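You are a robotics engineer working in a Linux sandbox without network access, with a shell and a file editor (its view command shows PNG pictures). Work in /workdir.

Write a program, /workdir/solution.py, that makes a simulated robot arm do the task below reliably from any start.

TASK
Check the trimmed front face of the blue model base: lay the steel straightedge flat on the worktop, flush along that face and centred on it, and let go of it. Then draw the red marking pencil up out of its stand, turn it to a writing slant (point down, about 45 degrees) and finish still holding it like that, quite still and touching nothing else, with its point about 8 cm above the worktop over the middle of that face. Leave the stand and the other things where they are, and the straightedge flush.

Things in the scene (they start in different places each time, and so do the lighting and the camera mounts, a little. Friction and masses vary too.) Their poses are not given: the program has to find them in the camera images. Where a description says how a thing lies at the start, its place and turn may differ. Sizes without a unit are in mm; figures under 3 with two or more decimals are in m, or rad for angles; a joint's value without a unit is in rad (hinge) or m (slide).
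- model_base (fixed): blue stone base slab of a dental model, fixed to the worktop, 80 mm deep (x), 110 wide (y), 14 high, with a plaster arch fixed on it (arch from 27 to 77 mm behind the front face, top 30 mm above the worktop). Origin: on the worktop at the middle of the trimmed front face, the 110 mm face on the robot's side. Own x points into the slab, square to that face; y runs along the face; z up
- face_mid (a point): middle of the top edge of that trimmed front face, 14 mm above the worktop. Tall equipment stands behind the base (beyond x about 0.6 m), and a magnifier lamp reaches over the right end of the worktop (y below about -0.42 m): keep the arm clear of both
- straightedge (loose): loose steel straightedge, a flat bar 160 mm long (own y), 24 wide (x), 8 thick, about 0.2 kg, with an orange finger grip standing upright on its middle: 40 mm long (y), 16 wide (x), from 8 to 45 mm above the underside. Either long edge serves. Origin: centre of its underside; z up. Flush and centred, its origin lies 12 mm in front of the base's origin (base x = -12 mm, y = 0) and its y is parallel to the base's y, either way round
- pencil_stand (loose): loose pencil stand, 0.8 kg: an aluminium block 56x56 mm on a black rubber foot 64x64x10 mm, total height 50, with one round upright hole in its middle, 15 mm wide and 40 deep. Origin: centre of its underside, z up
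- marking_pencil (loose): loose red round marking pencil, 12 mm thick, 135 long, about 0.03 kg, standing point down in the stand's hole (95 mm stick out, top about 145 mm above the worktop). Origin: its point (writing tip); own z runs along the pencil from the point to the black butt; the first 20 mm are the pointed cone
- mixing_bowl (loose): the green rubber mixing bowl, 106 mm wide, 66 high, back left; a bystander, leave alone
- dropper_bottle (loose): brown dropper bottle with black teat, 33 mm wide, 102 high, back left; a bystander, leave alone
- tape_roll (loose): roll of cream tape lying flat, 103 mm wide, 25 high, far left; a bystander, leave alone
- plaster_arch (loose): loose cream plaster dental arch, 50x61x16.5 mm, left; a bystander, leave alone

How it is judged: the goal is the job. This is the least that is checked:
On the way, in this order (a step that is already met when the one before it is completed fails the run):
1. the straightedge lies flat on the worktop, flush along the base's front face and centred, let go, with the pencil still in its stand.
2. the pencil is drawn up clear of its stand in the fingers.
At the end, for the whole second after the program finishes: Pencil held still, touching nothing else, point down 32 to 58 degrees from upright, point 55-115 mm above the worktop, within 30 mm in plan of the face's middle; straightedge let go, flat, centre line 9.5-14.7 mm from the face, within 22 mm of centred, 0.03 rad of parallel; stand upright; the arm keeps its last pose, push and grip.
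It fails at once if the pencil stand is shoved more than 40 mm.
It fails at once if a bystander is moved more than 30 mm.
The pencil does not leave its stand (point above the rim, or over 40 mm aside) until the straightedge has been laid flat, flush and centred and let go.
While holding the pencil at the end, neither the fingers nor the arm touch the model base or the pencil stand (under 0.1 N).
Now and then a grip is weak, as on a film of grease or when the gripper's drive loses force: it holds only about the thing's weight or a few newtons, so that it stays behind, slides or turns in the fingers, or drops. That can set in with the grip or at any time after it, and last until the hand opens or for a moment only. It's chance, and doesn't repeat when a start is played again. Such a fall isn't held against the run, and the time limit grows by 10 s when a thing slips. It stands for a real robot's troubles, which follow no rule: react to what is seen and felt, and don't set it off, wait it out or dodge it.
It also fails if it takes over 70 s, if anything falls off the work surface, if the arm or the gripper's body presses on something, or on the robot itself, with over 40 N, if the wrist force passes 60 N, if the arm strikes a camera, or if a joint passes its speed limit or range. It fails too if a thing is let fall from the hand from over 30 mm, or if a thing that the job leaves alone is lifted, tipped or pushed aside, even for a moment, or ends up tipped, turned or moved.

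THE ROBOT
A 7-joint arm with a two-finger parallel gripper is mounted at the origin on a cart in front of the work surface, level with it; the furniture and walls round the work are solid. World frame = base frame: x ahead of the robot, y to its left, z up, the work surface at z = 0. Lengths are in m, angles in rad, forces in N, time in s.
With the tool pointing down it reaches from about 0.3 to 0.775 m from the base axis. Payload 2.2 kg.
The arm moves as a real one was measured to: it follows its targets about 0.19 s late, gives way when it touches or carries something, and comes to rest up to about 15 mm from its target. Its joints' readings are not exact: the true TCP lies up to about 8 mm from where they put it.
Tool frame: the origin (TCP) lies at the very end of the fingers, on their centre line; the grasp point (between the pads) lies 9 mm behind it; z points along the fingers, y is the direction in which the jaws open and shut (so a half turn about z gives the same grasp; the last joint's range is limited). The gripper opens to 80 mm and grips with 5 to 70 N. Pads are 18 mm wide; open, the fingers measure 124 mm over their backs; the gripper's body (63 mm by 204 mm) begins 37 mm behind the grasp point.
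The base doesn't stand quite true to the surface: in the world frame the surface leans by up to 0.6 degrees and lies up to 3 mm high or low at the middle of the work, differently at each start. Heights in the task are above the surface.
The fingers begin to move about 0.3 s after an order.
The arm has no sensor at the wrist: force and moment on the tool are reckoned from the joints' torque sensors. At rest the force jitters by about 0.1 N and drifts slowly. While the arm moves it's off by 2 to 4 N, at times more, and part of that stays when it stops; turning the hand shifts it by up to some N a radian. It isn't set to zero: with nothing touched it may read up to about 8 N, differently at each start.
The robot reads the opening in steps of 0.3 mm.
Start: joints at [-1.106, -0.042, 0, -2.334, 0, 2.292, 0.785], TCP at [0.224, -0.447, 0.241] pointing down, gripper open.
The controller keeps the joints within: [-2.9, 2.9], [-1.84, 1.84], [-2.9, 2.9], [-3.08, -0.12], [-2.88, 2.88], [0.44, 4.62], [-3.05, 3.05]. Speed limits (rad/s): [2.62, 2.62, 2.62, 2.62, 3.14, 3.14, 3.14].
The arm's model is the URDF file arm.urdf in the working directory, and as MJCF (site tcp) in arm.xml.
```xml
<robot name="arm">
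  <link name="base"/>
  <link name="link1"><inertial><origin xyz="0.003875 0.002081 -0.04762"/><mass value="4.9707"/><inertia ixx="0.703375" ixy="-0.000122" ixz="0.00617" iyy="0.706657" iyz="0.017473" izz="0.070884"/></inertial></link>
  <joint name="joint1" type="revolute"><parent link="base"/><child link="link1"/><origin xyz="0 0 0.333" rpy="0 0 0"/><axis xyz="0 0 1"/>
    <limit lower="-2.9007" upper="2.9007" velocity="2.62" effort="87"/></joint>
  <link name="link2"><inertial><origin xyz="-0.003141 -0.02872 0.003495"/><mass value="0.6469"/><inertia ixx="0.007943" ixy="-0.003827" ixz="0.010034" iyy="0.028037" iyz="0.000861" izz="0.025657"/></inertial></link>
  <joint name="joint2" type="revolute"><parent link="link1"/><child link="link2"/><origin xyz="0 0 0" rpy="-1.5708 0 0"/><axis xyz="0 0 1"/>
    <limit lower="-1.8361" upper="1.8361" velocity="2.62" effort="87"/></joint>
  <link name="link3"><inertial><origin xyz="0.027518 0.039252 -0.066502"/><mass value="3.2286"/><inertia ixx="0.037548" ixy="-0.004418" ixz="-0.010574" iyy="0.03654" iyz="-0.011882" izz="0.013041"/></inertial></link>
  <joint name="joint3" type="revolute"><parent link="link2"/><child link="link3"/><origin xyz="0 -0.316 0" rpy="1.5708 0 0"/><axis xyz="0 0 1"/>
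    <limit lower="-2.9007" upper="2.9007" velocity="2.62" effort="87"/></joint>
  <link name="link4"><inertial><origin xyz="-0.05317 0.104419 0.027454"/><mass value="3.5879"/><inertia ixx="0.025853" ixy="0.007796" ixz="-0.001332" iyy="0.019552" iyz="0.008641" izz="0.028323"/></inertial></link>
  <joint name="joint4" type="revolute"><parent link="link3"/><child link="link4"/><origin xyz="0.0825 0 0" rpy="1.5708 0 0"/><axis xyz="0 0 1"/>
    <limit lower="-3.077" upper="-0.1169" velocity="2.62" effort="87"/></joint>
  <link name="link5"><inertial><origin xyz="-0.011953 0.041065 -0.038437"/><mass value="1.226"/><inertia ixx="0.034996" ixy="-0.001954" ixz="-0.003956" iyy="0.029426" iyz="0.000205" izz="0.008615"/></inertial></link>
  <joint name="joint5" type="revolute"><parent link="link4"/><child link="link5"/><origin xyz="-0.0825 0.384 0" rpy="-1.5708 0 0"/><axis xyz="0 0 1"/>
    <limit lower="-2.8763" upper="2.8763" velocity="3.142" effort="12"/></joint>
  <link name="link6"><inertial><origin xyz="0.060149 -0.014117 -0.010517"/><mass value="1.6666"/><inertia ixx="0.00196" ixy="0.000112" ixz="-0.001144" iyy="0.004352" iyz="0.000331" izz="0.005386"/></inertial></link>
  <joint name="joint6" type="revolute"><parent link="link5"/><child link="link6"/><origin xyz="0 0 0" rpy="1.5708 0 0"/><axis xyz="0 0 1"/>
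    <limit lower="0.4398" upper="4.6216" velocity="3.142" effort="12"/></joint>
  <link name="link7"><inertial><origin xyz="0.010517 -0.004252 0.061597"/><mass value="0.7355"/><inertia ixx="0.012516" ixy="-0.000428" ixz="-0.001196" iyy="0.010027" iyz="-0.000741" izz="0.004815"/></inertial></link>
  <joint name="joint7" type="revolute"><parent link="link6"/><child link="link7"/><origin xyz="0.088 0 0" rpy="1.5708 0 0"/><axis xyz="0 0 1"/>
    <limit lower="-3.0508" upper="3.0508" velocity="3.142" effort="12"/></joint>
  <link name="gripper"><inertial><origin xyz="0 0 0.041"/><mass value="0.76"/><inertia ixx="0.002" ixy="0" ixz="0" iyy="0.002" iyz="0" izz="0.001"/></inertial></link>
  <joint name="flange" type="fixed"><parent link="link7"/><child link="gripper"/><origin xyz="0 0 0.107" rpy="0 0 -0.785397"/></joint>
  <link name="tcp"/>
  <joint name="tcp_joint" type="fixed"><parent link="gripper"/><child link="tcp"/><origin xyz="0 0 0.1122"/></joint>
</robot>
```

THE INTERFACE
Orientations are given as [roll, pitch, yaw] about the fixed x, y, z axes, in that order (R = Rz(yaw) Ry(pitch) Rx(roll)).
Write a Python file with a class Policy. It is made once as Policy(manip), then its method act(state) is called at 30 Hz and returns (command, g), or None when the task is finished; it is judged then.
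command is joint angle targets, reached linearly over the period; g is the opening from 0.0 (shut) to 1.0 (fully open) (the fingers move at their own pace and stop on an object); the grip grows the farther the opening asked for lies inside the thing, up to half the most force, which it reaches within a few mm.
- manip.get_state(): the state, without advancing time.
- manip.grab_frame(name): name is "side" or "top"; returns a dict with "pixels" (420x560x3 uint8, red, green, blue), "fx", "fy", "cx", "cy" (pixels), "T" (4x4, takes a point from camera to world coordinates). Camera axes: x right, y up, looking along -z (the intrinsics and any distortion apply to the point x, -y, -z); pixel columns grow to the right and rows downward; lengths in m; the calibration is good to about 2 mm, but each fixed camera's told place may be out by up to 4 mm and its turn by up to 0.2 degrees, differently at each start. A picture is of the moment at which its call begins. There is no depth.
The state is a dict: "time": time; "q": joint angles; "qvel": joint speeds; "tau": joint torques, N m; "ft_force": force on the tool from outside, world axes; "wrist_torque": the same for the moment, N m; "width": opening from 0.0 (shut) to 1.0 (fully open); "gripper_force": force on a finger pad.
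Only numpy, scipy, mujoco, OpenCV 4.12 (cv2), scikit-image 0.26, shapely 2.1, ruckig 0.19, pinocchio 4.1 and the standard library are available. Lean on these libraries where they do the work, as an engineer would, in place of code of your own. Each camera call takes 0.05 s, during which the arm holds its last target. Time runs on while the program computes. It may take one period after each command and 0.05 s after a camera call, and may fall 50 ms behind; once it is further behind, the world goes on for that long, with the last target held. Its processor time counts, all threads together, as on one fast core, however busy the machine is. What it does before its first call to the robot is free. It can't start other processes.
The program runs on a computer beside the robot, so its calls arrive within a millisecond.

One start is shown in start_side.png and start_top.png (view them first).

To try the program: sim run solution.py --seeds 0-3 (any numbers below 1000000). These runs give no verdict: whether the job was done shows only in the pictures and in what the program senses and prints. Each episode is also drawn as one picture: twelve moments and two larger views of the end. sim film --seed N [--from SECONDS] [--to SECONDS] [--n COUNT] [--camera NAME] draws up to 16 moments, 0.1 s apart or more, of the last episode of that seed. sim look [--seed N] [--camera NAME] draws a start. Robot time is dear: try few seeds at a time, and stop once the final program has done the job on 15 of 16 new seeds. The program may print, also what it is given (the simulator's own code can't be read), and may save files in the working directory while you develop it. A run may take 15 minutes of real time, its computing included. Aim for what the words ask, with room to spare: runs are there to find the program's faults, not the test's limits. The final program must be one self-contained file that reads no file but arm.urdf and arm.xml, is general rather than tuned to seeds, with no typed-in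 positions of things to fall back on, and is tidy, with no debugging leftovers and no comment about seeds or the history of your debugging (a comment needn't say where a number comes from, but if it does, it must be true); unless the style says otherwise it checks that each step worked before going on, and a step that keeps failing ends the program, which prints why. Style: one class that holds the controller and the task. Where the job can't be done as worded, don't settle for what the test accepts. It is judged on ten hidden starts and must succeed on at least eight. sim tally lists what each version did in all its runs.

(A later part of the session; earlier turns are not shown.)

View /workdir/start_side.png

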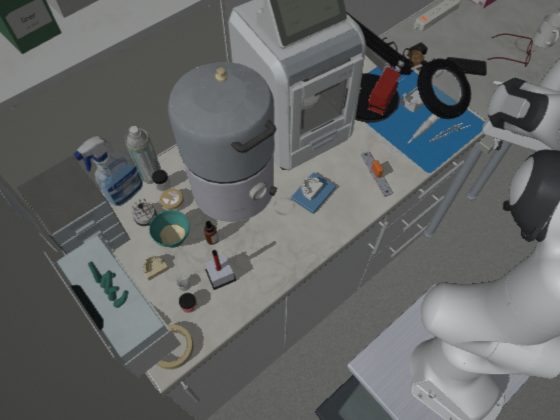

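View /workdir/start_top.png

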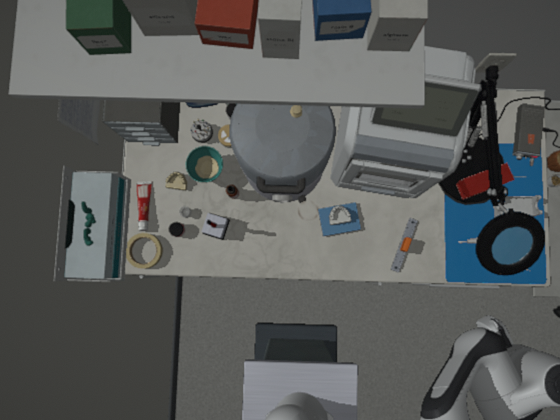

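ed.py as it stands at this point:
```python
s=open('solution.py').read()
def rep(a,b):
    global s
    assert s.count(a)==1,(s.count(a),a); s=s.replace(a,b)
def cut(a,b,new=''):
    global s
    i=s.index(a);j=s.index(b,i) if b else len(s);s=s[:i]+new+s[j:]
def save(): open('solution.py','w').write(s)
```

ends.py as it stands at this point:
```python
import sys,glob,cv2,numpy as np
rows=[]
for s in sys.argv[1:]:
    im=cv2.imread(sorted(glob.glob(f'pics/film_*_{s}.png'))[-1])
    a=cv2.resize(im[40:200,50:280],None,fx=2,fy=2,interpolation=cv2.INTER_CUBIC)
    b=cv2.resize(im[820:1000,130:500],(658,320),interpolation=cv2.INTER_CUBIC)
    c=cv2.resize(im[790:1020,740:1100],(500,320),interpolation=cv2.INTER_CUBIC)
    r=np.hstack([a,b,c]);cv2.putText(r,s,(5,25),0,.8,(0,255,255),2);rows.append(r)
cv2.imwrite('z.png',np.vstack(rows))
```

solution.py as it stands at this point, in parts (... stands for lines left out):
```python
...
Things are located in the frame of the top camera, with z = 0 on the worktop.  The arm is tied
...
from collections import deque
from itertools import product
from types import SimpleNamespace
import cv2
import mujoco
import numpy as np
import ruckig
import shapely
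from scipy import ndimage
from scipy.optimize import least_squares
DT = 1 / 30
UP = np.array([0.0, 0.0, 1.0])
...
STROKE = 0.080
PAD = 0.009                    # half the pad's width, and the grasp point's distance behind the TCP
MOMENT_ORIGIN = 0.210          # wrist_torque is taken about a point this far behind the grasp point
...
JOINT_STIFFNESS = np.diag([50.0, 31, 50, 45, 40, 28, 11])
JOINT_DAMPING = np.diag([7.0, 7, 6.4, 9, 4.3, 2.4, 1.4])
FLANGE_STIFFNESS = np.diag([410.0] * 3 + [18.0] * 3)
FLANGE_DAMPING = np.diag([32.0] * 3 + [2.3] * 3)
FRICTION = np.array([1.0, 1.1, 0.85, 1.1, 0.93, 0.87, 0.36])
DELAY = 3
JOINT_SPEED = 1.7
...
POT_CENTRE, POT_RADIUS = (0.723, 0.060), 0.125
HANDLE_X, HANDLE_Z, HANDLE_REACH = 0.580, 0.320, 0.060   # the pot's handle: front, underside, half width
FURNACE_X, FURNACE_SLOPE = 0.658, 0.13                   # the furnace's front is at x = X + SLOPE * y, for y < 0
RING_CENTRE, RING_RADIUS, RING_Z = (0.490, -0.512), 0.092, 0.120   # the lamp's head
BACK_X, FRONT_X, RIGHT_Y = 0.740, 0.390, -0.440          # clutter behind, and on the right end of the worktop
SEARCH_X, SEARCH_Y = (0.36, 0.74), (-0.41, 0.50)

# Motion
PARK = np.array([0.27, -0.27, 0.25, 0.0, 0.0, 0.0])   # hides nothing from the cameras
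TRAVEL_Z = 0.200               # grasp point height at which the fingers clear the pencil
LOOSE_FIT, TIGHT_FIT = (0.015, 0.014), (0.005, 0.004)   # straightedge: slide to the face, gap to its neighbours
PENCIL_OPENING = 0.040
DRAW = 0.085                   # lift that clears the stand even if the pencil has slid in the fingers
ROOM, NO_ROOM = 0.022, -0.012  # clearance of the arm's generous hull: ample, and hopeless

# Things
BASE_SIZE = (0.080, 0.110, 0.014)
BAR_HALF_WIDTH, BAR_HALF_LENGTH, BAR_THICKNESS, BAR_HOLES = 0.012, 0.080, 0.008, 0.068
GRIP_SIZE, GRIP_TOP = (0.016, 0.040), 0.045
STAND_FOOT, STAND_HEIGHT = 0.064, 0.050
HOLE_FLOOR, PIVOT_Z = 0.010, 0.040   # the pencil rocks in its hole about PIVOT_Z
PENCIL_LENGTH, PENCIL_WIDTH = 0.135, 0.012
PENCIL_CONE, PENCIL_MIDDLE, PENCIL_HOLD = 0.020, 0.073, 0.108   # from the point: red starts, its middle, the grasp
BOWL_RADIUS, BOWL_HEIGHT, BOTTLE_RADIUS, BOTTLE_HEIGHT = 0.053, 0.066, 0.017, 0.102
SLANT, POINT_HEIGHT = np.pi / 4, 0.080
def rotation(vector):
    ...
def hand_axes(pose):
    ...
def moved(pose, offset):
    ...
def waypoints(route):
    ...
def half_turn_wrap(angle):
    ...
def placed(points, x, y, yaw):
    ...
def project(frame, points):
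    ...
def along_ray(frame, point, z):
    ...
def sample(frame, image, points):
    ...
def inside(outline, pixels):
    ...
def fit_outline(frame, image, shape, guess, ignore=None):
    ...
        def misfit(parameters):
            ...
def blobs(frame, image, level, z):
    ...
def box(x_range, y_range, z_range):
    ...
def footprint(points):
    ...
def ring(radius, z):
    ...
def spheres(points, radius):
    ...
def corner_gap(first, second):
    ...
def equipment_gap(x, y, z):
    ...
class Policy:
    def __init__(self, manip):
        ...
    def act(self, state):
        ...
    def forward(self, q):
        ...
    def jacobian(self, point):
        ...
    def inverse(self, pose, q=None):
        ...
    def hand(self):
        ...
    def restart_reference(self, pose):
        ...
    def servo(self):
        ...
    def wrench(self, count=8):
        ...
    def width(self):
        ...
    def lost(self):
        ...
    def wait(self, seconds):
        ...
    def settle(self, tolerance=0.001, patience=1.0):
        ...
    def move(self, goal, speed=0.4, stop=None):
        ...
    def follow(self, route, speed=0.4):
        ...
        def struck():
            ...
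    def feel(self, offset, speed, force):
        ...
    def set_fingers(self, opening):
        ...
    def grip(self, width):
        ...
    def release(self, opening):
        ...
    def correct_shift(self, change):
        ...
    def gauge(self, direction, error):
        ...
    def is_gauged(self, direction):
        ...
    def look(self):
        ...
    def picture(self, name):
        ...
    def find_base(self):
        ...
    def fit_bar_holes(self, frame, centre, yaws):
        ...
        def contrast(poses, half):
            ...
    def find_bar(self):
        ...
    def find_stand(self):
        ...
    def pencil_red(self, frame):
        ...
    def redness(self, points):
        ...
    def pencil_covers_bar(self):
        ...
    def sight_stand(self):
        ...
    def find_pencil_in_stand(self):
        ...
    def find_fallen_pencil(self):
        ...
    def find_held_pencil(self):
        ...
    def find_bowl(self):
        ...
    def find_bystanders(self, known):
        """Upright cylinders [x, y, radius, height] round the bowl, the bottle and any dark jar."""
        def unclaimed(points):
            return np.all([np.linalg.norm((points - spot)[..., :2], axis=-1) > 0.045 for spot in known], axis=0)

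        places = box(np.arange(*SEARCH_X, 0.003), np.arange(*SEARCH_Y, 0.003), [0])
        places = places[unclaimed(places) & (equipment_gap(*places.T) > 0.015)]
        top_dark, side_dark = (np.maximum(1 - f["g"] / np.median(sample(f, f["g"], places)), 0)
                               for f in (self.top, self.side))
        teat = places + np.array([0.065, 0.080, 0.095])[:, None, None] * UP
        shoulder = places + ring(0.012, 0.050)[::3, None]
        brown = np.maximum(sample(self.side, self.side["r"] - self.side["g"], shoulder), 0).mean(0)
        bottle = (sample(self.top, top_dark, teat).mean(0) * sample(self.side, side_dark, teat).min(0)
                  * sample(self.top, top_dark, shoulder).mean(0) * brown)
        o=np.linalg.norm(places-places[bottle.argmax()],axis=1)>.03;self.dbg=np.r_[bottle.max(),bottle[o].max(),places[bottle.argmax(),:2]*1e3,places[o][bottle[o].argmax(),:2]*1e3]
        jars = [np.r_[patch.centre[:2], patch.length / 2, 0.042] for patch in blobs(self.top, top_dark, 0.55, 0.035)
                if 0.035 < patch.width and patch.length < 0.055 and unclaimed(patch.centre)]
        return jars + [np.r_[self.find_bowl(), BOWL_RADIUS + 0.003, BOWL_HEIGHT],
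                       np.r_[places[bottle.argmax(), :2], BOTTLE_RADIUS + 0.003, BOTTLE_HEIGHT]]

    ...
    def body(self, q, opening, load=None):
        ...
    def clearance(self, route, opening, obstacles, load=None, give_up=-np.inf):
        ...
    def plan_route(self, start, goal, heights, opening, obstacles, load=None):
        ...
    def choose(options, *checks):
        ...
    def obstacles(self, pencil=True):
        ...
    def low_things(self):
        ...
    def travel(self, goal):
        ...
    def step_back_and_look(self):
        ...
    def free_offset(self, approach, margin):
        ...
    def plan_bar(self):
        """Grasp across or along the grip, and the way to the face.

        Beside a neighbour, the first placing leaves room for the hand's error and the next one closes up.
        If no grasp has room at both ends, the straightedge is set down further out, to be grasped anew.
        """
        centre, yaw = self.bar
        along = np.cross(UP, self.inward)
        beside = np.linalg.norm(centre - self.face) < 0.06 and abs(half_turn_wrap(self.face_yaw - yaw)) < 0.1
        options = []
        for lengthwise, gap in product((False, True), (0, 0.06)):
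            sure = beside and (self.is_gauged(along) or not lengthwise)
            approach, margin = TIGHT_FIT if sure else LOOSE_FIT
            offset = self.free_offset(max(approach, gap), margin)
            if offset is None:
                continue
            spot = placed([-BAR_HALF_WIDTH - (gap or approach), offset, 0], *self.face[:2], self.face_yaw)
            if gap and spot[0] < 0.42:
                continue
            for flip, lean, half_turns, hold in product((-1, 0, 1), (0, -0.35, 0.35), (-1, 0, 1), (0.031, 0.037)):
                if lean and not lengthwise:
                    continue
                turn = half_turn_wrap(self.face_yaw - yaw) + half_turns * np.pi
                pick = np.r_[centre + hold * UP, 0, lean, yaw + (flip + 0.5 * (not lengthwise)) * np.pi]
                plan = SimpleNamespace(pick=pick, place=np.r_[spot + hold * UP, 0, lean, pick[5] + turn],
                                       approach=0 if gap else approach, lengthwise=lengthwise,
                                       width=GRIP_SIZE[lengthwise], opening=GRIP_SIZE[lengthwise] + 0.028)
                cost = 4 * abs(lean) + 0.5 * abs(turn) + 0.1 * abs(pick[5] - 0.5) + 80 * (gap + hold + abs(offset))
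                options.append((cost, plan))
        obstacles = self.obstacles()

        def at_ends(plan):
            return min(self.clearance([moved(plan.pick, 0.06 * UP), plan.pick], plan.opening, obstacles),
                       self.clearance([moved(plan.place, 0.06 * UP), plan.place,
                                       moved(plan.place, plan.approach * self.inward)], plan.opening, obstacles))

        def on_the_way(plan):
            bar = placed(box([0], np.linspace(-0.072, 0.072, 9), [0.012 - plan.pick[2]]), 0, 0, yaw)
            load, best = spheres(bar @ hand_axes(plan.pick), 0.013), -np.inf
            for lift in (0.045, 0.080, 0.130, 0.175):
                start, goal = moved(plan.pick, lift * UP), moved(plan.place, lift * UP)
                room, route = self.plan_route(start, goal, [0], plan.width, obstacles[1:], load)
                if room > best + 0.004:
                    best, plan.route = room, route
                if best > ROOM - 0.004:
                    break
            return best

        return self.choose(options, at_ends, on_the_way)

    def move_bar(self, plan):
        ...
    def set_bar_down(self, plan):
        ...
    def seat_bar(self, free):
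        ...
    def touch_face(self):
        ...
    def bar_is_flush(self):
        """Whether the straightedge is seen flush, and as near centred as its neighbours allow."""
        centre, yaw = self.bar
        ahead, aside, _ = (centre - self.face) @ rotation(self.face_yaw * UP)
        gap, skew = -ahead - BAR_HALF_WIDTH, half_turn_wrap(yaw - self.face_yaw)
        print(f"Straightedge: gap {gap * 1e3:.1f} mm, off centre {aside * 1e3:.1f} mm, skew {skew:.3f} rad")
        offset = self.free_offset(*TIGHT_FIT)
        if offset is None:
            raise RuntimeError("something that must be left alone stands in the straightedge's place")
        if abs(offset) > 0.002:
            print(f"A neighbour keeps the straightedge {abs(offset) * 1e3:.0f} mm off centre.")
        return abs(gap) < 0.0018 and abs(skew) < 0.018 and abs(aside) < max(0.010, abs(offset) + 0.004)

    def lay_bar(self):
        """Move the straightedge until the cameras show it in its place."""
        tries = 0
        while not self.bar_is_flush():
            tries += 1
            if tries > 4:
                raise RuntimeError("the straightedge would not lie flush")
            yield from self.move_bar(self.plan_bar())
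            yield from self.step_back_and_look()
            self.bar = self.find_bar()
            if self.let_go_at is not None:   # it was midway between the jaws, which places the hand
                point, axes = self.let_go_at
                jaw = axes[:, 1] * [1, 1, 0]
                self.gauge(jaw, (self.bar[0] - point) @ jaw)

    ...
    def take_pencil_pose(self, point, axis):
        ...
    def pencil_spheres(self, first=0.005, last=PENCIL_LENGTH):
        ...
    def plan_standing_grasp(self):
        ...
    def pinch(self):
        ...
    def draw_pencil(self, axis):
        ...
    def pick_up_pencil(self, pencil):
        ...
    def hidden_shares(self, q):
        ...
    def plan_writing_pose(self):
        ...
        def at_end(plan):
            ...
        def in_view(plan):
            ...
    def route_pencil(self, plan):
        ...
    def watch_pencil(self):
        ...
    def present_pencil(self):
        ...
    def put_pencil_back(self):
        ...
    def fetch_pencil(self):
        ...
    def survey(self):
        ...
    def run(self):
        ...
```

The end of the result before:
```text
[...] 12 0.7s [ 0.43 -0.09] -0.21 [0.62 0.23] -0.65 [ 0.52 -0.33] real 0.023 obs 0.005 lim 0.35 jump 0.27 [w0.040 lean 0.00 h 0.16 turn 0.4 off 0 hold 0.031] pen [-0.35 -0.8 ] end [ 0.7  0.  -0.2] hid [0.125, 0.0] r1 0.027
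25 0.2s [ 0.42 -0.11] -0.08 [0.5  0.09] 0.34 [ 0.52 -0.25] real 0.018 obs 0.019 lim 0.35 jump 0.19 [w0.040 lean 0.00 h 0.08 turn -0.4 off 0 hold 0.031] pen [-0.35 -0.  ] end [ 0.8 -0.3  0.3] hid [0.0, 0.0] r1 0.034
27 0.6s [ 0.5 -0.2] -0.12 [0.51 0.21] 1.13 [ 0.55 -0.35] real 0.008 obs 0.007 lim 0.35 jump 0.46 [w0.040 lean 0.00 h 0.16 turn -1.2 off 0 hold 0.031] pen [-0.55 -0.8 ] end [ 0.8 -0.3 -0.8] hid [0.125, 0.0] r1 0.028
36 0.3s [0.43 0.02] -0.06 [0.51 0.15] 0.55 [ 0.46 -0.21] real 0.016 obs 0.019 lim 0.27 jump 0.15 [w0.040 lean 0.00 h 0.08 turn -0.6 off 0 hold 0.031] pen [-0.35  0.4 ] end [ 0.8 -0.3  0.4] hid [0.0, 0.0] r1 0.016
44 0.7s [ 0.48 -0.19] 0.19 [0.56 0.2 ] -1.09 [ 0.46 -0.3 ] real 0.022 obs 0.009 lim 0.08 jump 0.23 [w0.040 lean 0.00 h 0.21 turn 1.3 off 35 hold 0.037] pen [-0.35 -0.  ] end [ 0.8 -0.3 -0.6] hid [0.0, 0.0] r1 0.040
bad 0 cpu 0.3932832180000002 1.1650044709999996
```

```bash
cd /workdir && cat > t4.py <<'E'
from ed import rep,cut,save
cut('''        o=np.linalg''','''        jars = [''','''        if bottle.max() < 1:
            raise RuntimeError("the dropper bottle is not in sight")
''')
save()
E
python t4.py; sed -n '/def find_bowl/,/planning/p' solution.py; python - <<'E'
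import pickle,glob,numpy as np
for f in glob.glob('logs/*.pkl'):
    try:
        L,F,_=pickle.load(open(f,'rb'));print(f,(F[-1]['shift']*1e3).round(1))
    except Exception as e: print(f,e)
E
python kin.py 0 45 | cut -c1-200 | awk '{for(i=1;i<=NF;i++) if($i=="obs" && $(i+1)<0.016) print}'
```

```text
    def find_bowl(self):
        """Place of the bowl, found by its rim: green just inside and not just outside."""
        r, g, b = (self.top[channel] for channel in "rgb")
        green = np.clip(np.minimum(g - r, 3 * (g - b) + 30) / (0.2 * g + 2), 0, 1)
        places = box(np.arange(*SEARCH_X, 0.003), np.arange(*SEARCH_Y, 0.003), [0])
        places = places[sample(self.top, cv2.dilate(green, np.ones((41, 41))), places + BOWL_HEIGHT * UP) > 0.9]
        inner, outer = (sample(self.top, green, places + ring(BOWL_RADIUS + step, BOWL_HEIGHT)[:, None]).mean(0)
                        for step in (-0.004, 0.005))
        if np.max(inner - outer, initial=0) < 0.4:
            raise RuntimeError("the mixing bowl is not in sight")
        return places[np.argmax(inner - outer), :2]

    def find_bystanders(self, known):
        """Upright cylinders [x, y, radius, height] round the bowl, the bottle and any dark jar."""
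        def unclaimed(points):
            return np.all([np.linalg.norm((points - spot)[..., :2], axis=-1) > 0.045 for spot in known], axis=0)

        places = box(np.arange(*SEARCH_X, 0.003), np.arange(*SEARCH_Y, 0.003), [0])
        places = places[unclaimed(places) & (equipment_gap(*places.T) > 0.015)]
        top_dark, side_dark = (np.maximum(1 - f["g"] / np.median(sample(f, f["g"], places)), 0)
                               for f in (self.top, self.side))
        teat = places + np.array([0.065, 0.080, 0.095])[:, None, None] * UP
        shoulder = places + ring(0.012, 0.050)[::3, None]
        brown = np.maximum(sample(self.side, self.side["r"] - self.side["g"], shoulder), 0).mean(0)
        bottle = (sample(self.top, top_dark, teat).mean(0) * sample(self.side, side_dark, teat).min(0)
                  * sample(self.top, top_dark, shoulder).mean(0) * brown)
        if bottle.max() < 1:
            raise RuntimeError("the dropper bottle is not in sight")
        jars = [np.r_[patch.centre[:2], patch.length / 2, 0.042] for patch in blobs(self.top, top_dark, 0.55, 0.035)
                if 0.035 < patch.width and patch.length < 0.055 and unclaimed(patch.centre)]
        return jars + [np.r_[self.find_bowl(), BOWL_RADIUS + 0.003, BOWL_HEIGHT],
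                       np.r_[places[bottle.argmax(), :2], BOTTLE_RADIUS + 0.003, BOTTLE_HEIGHT]]

    # ----------------------------------------------------------------------------- planning
logs/420522.pkl [2.8 0.3 0. ]
logs/399948.pkl [3.1 2.8 0. ]
logs/404493.pkl [-1.   4.1 -1.1]
logs/389245.pkl [-3.4  4.1 -0.9]
logs/408888.pkl [-3.6  9.7 -2.6]
logs/417695.pkl [-1.9  3.  -1.5]
logs/431311.pkl [-5.4  2.  -1.9]
logs/417102.pkl [-3.6  0.7 -5.3]
logs/398284.pkl [-6.4 -3.3 -2.2]
logs/434310.pkl [-3.1  8.9  0. ]
logs/394198.pkl [-4.3  6.2 -3.1]
12 0.7s [ 0.43 -0.09] -0.21 [0.62 0.23] -0.65 [ 0.52 -0.33] real 0.023 obs 0.005 lim 0.35 jump 0.27 [w0.040 lean 0.00 h 0.16 turn 0.4 off 0 hold 0.031] pen [-0.35 -0.8 ] end [ 0.7  0.  -0.2] hid [0.12
18 0.5s [ 0.54 -0.17] -0.1 [0.54 0.22] -0.22 [ 0.47 -0.29] real 0.024 obs 0.013 lim 0.37 jump 0.17 [w0.040 lean 0.00 h 0.11 turn 0.1 off 6 hold 0.031] pen [-0.35 -0.  ] end [ 0.8 -0.3 -0.6] hid [0.0, 
27 0.6s [ 0.5 -0.2] -0.12 [0.51 0.21] 1.13 [ 0.55 -0.35] real 0.008 obs 0.007 lim 0.35 jump 0.46 [w0.040 lean 0.00 h 0.16 turn -1.2 off 0 hold 0.031] pen [-0.55 -0.8 ] end [ 0.8 -0.3 -0.8] hid [0.125,
28 0.5s [ 0.53 -0.01] -0.31 [0.52 0.15] -1.16 [ 0.51 -0.33] real 0.020 obs 0.006 lim 0.30 jump 0.27 [w0.040 lean 0.00 h 0.08 turn 0.9 off 0 hold 0.031] pen [-0.35 -0.8 ] end [ 0.8 -0.3 -0.8] hid [0.37
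44 0.7s [ 0.48 -0.19] 0.19 [0.56 0.2 ] -1.09 [ 0.46 -0.3 ] real 0.022 obs 0.009 lim 0.08 jump 0.23 [w0.040 lean 0.00 h 0.21 turn 1.3 off 35 hold 0.037] pen [-0.35 -0.  ] end [ 0.8 -0.3 -0.6] hid [0.0,
```

```bash
cd /workdir && cat > t5.py <<'E'
from ed import rep,cut,save
rep('''(-1, 0, 1), (0.031, 0.037)):''','''(-1, 0, 1), BAR_HOLDS):''')
rep('''PENCIL_OPENING = 0.040''','''BAR_HOLDS = (0.031, 0.036, 0.041)   # grasp heights: the higher ones keep the gripper's body off a neighbour
PENCIL_OPENING = 0.040''')
save()
E
python t5.py; python kin.py 0 45 | cut -c1-200 | awk '{f=0;for(i=1;i<=NF;i++) if(($i=="obs" && $(i+1)<0.016)||($i=="hold" && $(i+1)!="0.031]")||$i=="bad") f=1; if(f)print}'; awk 'length>120' solution.py; sim run solution.py --seeds 212; sim tally | tail -2
```

```text
12 0.8s [ 0.43 -0.09] -0.21 [0.62 0.23] -0.65 [ 0.52 -0.33] real 0.023 obs 0.005 lim 0.35 jump 0.27 [w0.040 lean 0.00 h 0.16 turn 0.4 off 0 hold 0.031] pen [-0.35 -0.8 ] end [ 0.7  0.  -0.2] hid [0.12
18 0.5s [ 0.54 -0.17] -0.1 [0.54 0.22] -0.22 [ 0.47 -0.29] real 0.024 obs 0.013 lim 0.37 jump 0.17 [w0.040 lean 0.00 h 0.11 turn 0.1 off 6 hold 0.031] pen [-0.35 -0.  ] end [ 0.8 -0.3 -0.6] hid [0.0, 
22 1.2s [ 0.43 -0.09] 0.1 [ 0.52 -0.26] 1.35 [0.53 0.2 ] real 0.059 obs 0.019 lim 0.14 jump 0.35 [w0.016 lean 0.00 h 0.09 turn -1.2 off 0 hold 0.041] pen [-0.35 -1.2 ] end [ 0.7  0.  -0. ] hid [0.125,
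27 0.6s [ 0.5 -0.2] -0.12 [0.51 0.21] 1.13 [ 0.55 -0.35] real 0.008 obs 0.007 lim 0.35 jump 0.46 [w0.040 lean 0.00 h 0.16 turn -1.2 off 0 hold 0.031] pen [-0.55 -0.8 ] end [ 0.8 -0.3 -0.8] hid [0.125,
28 0.6s [ 0.53 -0.01] -0.31 [0.52 0.15] -1.16 [ 0.51 -0.33] real 0.020 obs 0.006 lim 0.30 jump 0.27 [w0.040 lean 0.00 h 0.08 turn 0.9 off 0 hold 0.031] pen [-0.35 -0.8 ] end [ 0.8 -0.3 -0.8] hid [0.37
44 0.7s [ 0.48 -0.19] 0.19 [0.56 0.2 ] -1.09 [ 0.46 -0.3 ] real 0.022 obs 0.013 lim 0.08 jump 0.23 [w0.040 lean 0.00 h 0.22 turn 1.3 off 35 hold 0.041] pen [-0.35 -0.  ] end [ 0.8 -0.3 -0.6] hid [0.0,
bad 0 cpu 0.40342991999999994 1.1745407790000009
seed 212: ran (57.5 s, 0.87 s of it while the program computed)
  peaks (forces smoothed over 0.04 s; joint_speed as a share of its limit): {'wrist_N': 10.33, 'joint_speed': 0.45}
  printed:
    Straightedge: gap -158.9 mm, off centre 364.0 mm, skew -1.276 rad
    A neighbour keeps the straightedge 14 mm off centre.
    Straightedge: gap 0.5 mm, off centre 39.2 mm, skew -0.005 rad
    A neighbour keeps the straightedge 14 mm off centre.
    Straightedge: gap -0.2 mm, off centre 15.8 mm, skew -0.003 rad
    A neighbour keeps the straightedge 14 mm off centre.
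    Pencil: slant 45 deg, point off its aim by [3. 2. 2.] mm
seed 212 drawn, picture: /workdir/pics/film_82_212.png
1 run
version 15, inj_run.py: 1 runs, on seeds 101; peak wrist force 9 N, highest fall 20 mm, largest shift of a thing to be left alone 0 mm
version 16, solution.py as it stands: 1 runs, on seeds 212; peak wrist force 10 N, highest fall 0 mm, largest shift of a thing to be left alone 0 mm
```

```bash
cd /workdir && cat > t6.py <<'E'
from ed import rep,cut,save
cut('''        if offset is None:
            raise RuntimeError("something''','''    def lay_bar''','''        if offset is None or abs(offset) > 0.020:
            raise RuntimeError("something that must be left alone stands in the straightedge's place")
        flush = abs(gap) < 0.0018 and abs(skew) < 0.018 and abs(aside) < max(0.010, abs(offset) + 0.004)
        if flush and abs(offset) > 0.002:
            print("A neighbour leaves no room to centre the straightedge exactly.")
        return flush

''')
save()
E
python t6.py; grep -n "dbg" solution.py; sed -n '/def bar_is_flush/,/def lay_bar/p' solution.py; sim run solution.py --seeds 300-303 && python ends.py 300 301 302 303; sim tally | tail -1
```

View /workdir/z.png

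```text
    def bar_is_flush(self):
        """Whether the straightedge is seen flush, and as near centred as its neighbours allow."""
        centre, yaw = self.bar
        ahead, aside, _ = (centre - self.face) @ rotation(self.face_yaw * UP)
        gap, skew = -ahead - BAR_HALF_WIDTH, half_turn_wrap(yaw - self.face_yaw)
        print(f"Straightedge: gap {gap * 1e3:.1f} mm, off centre {aside * 1e3:.1f} mm, skew {skew:.3f} rad")
        offset = self.free_offset(*TIGHT_FIT)
        if offset is None or abs(offset) > 0.020:
            raise RuntimeError("something that must be left alone stands in the straightedge's place")
        flush = abs(gap) < 0.0018 and abs(skew) < 0.018 and abs(aside) < max(0.010, abs(offset) + 0.004)
        if flush and abs(offset) > 0.002:
            print("A neighbour leaves no room to centre the straightedge exactly.")
        return flush

    def lay_bar(self):
seed 300: ran (34.09 s, 0.36 s of it while the program computed)
  peaks (forces smoothed over 0.04 s; joint_speed as a share of its limit): {'wrist_N': 10.99, 'joint_speed': 0.37}
  printed:
    Straightedge: gap -44.7 mm, off centre 169.4 mm, skew 0.236 rad
    Straightedge: gap -0.4 mm, off centre -0.5 mm, skew 0.000 rad
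    Pencil: slant 45 deg, point off its aim by [4. 1. 5.] mm
seed 301: ran (48.69 s, 0.36 s of it while the program computed)
  peaks (forces smoothed over 0.04 s; joint_speed as a share of its limit): {'wrist_N': 9.73, 'joint_speed': 0.47}
  printed:
    Straightedge: gap -209.2 mm, off centre 307.5 mm, skew 0.276 rad
    The straightedge slipped out of the fingers.
    Straightedge: gap -208.7 mm, off centre 310.1 mm, skew 0.267 rad
    Straightedge: gap 0.3 mm, off centre 1.5 mm, skew -0.004 rad
    Pencil: slant 44 deg, point off its aim by [ 7.  5. -1.] mm
seed 302: ran (38.03 s, 0.47 s of it while the program computed)
  peaks (forces smoothed over 0.04 s; joint_speed as a share of its limit): {'wrist_N': 7.86, 'joint_speed': 0.46}
  printed:
    Straightedge: gap -53.6 mm, off centre -210.5 mm, skew -0.036 rad
    Straightedge: gap -0.1 mm, off centre 2.7 mm, skew -0.008 rad
    Pencil: slant 45 deg, point off its aim by [ 6.  6. -0.] mm
seed 303: ran (39.69 s, 0.76 s of it while the program computed)
  peaks (forces smoothed over 0.04 s; joint_speed as a share of its limit): {'wrist_N': 7.62, 'joint_speed': 0.51}
  printed:
    Straightedge: gap -49.9 mm, off centre 157.9 mm, skew -1.327 rad
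    Straightedge: gap -0.4 mm, off centre 3.3 mm, skew -0.001 rad
    Pencil: slant 45 deg, point off its aim by [ 4.  3. -1.] mm
seed 300 drawn, picture: /workdir/pics/film_86_300.png
seed 301 drawn, picture: /workdir/pics/film_86_301.png
seed 302 drawn, picture: /workdir/pics/film_86_302.png
seed 303 drawn, picture: /workdir/pics/film_86_303.png
4 run
version 17, solution.py as it stands: 4 runs, on seeds 300-303; peak wrist force 11 N, highest fall 0 mm, largest shift of a thing to be left alone 0 mm
```

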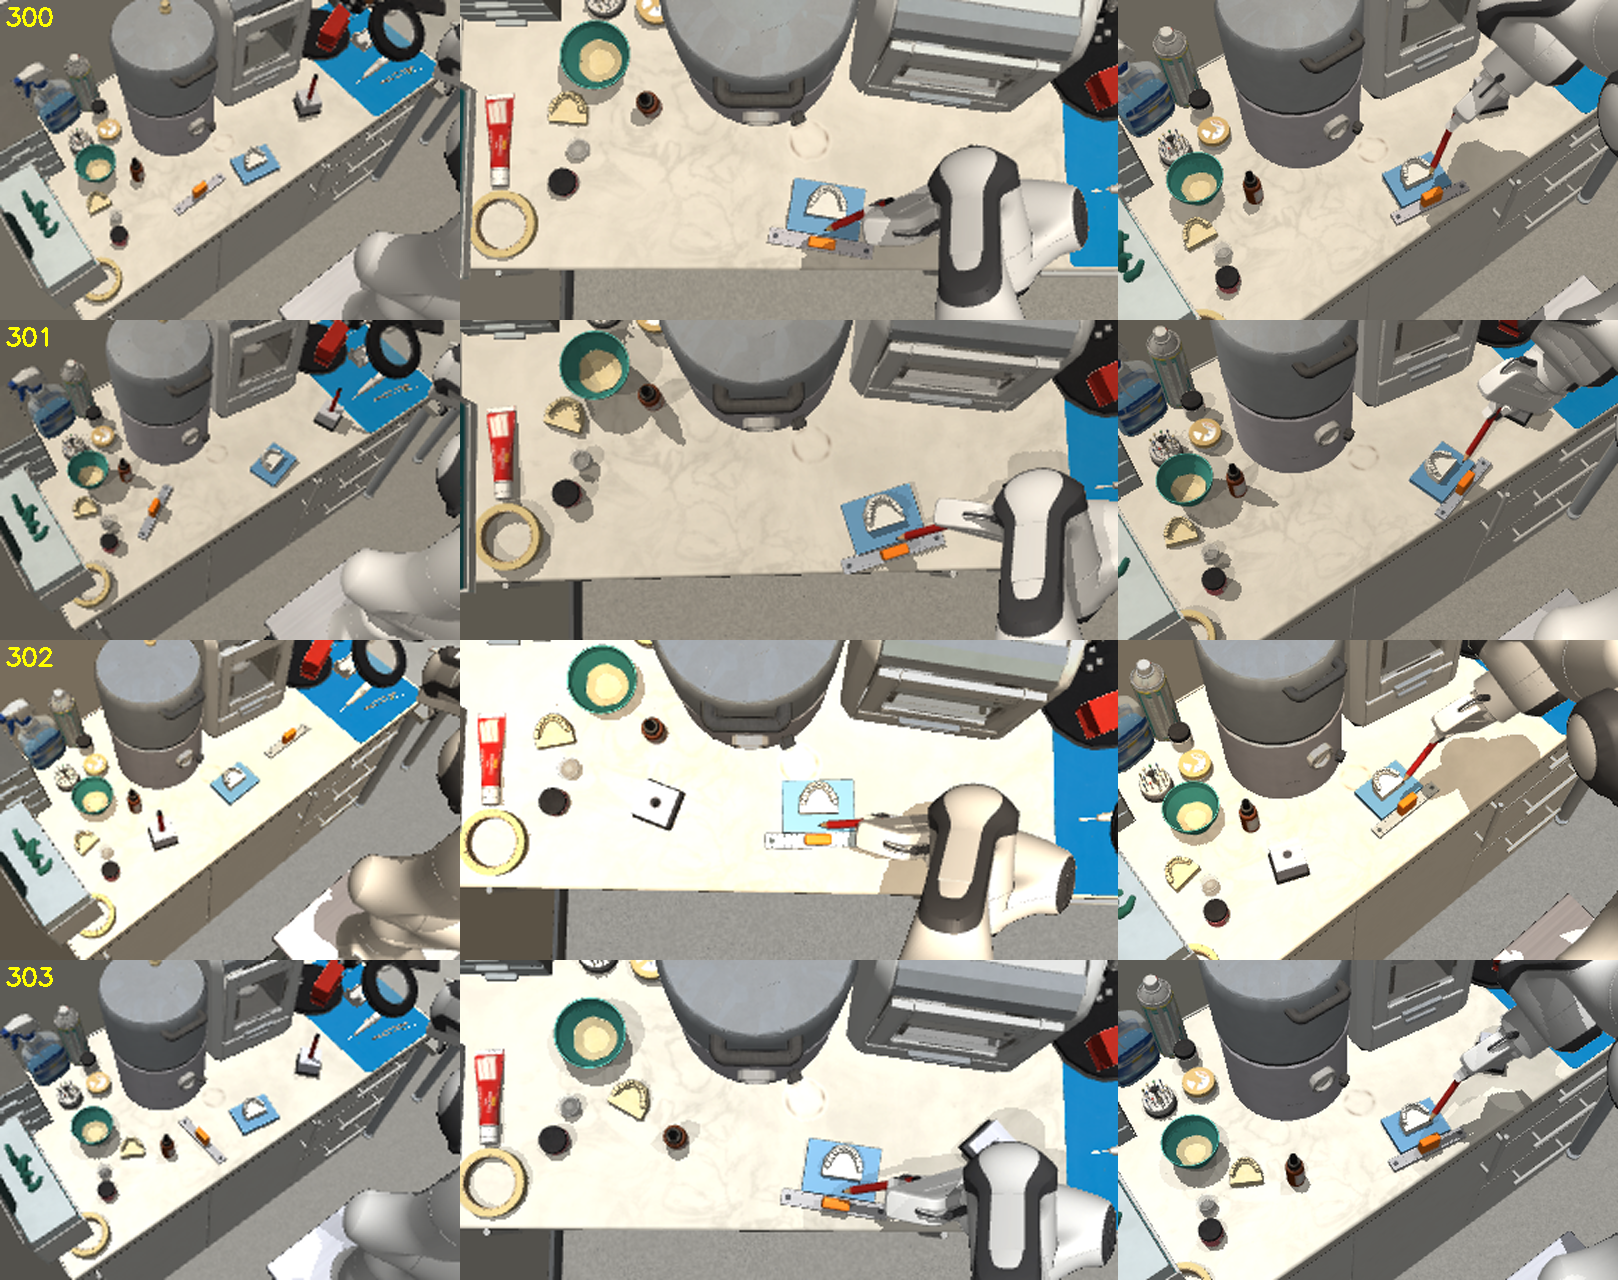

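```bash
cd /workdir && sim run solution.py --seeds 304-307 && python ends.py 304 305 306 307; sim tally | tail -1
```

View /workdir/z.png

```text
seed 304: ran (39.26 s, 0.62 s of it while the program computed)
  peaks (forces smoothed over 0.04 s; joint_speed as a share of its limit): {'wrist_N': 7.3, 'joint_speed': 0.46}
  printed:
    Straightedge: gap -1.2 mm, off centre -267.4 mm, skew 0.280 rad
    Straightedge: gap 0.4 mm, off centre 3.8 mm, skew 0.001 rad
    Pencil: slant 45 deg, point off its aim by [ 5.  5. -0.] mm
seed 305: ran (35.82 s, 0.32 s of it while the program computed)
  peaks (forces smoothed over 0.04 s; joint_speed as a share of its limit): {'wrist_N': 7.23, 'joint_speed': 0.49}
  printed:
    Straightedge: gap -10.7 mm, off centre 341.1 mm, skew 0.452 rad
    Straightedge: gap 0.9 mm, off centre 4.2 mm, skew -0.004 rad
    Pencil: slant 44 deg, point off its aim by [6. 3. 1.] mm
seed 306: ran (79.13 s, 1.67 s of it while the program computed)
  peaks (forces smoothed over 0.04 s; joint_speed as a share of its limit): {'wrist_N': 8.49, 'joint_speed': 0.34}
  printed:
    Straightedge: gap -74.0 mm, off centre 165.5 mm, skew 0.311 rad
    The straightedge slipped out of the fingers.
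    Straightedge: gap -73.8 mm, off centre 169.3 mm, skew 0.298 rad
    Straightedge: gap -0.2 mm, off centre 3.0 mm, skew -0.006 rad
    The fingers missed the pencil.
    Straightedge: gap -0.2 mm, off centre 3.0 mm, skew -0.005 rad
    The fingers missed the pencil.
    Straightedge: gap -0.2 mm, off centre 3.0 mm, skew -0.005 rad
    The fingers missed the pencil.
    Straightedge: gap -0.2 mm, off centre 3.0 mm, skew -0.005 rad
    The fingers missed the pencil.
    Straightedge: gap -0.2 mm, off centre 3.0 mm, skew -0.005 rad
    Giving up: the pencil could not be held
seed 307: ran (34.23 s, 0.4 s of it while the program computed)
  peaks (forces smoothed over 0.04 s; joint_speed as a share of its limit): {'wrist_N': 9.22, 'joint_speed': 0.38}
  printed:
    Straightedge: gap -26.0 mm, off centre 190.8 mm, skew 0.553 rad
    Straightedge: gap 0.4 mm, off centre 8.5 mm, skew -0.001 rad
    Pencil: slant 45 deg, point off its aim by [-1.  5.  1.] mm
seed 304 drawn, picture: /workdir/pics/film_90_304.png
seed 305 drawn, picture: /workdir/pics/film_90_305.png
seed 306 drawn, picture: /workdir/pics/film_90_306.png
seed 307 drawn, picture: /workdir/pics/film_90_307.png
4 run
version 17, solution.py as it stands: 8 runs, on seeds 300-307; peak wrist force 11 N, highest fall 0 mm, largest shift of a thing to be left alone 0 mm
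```

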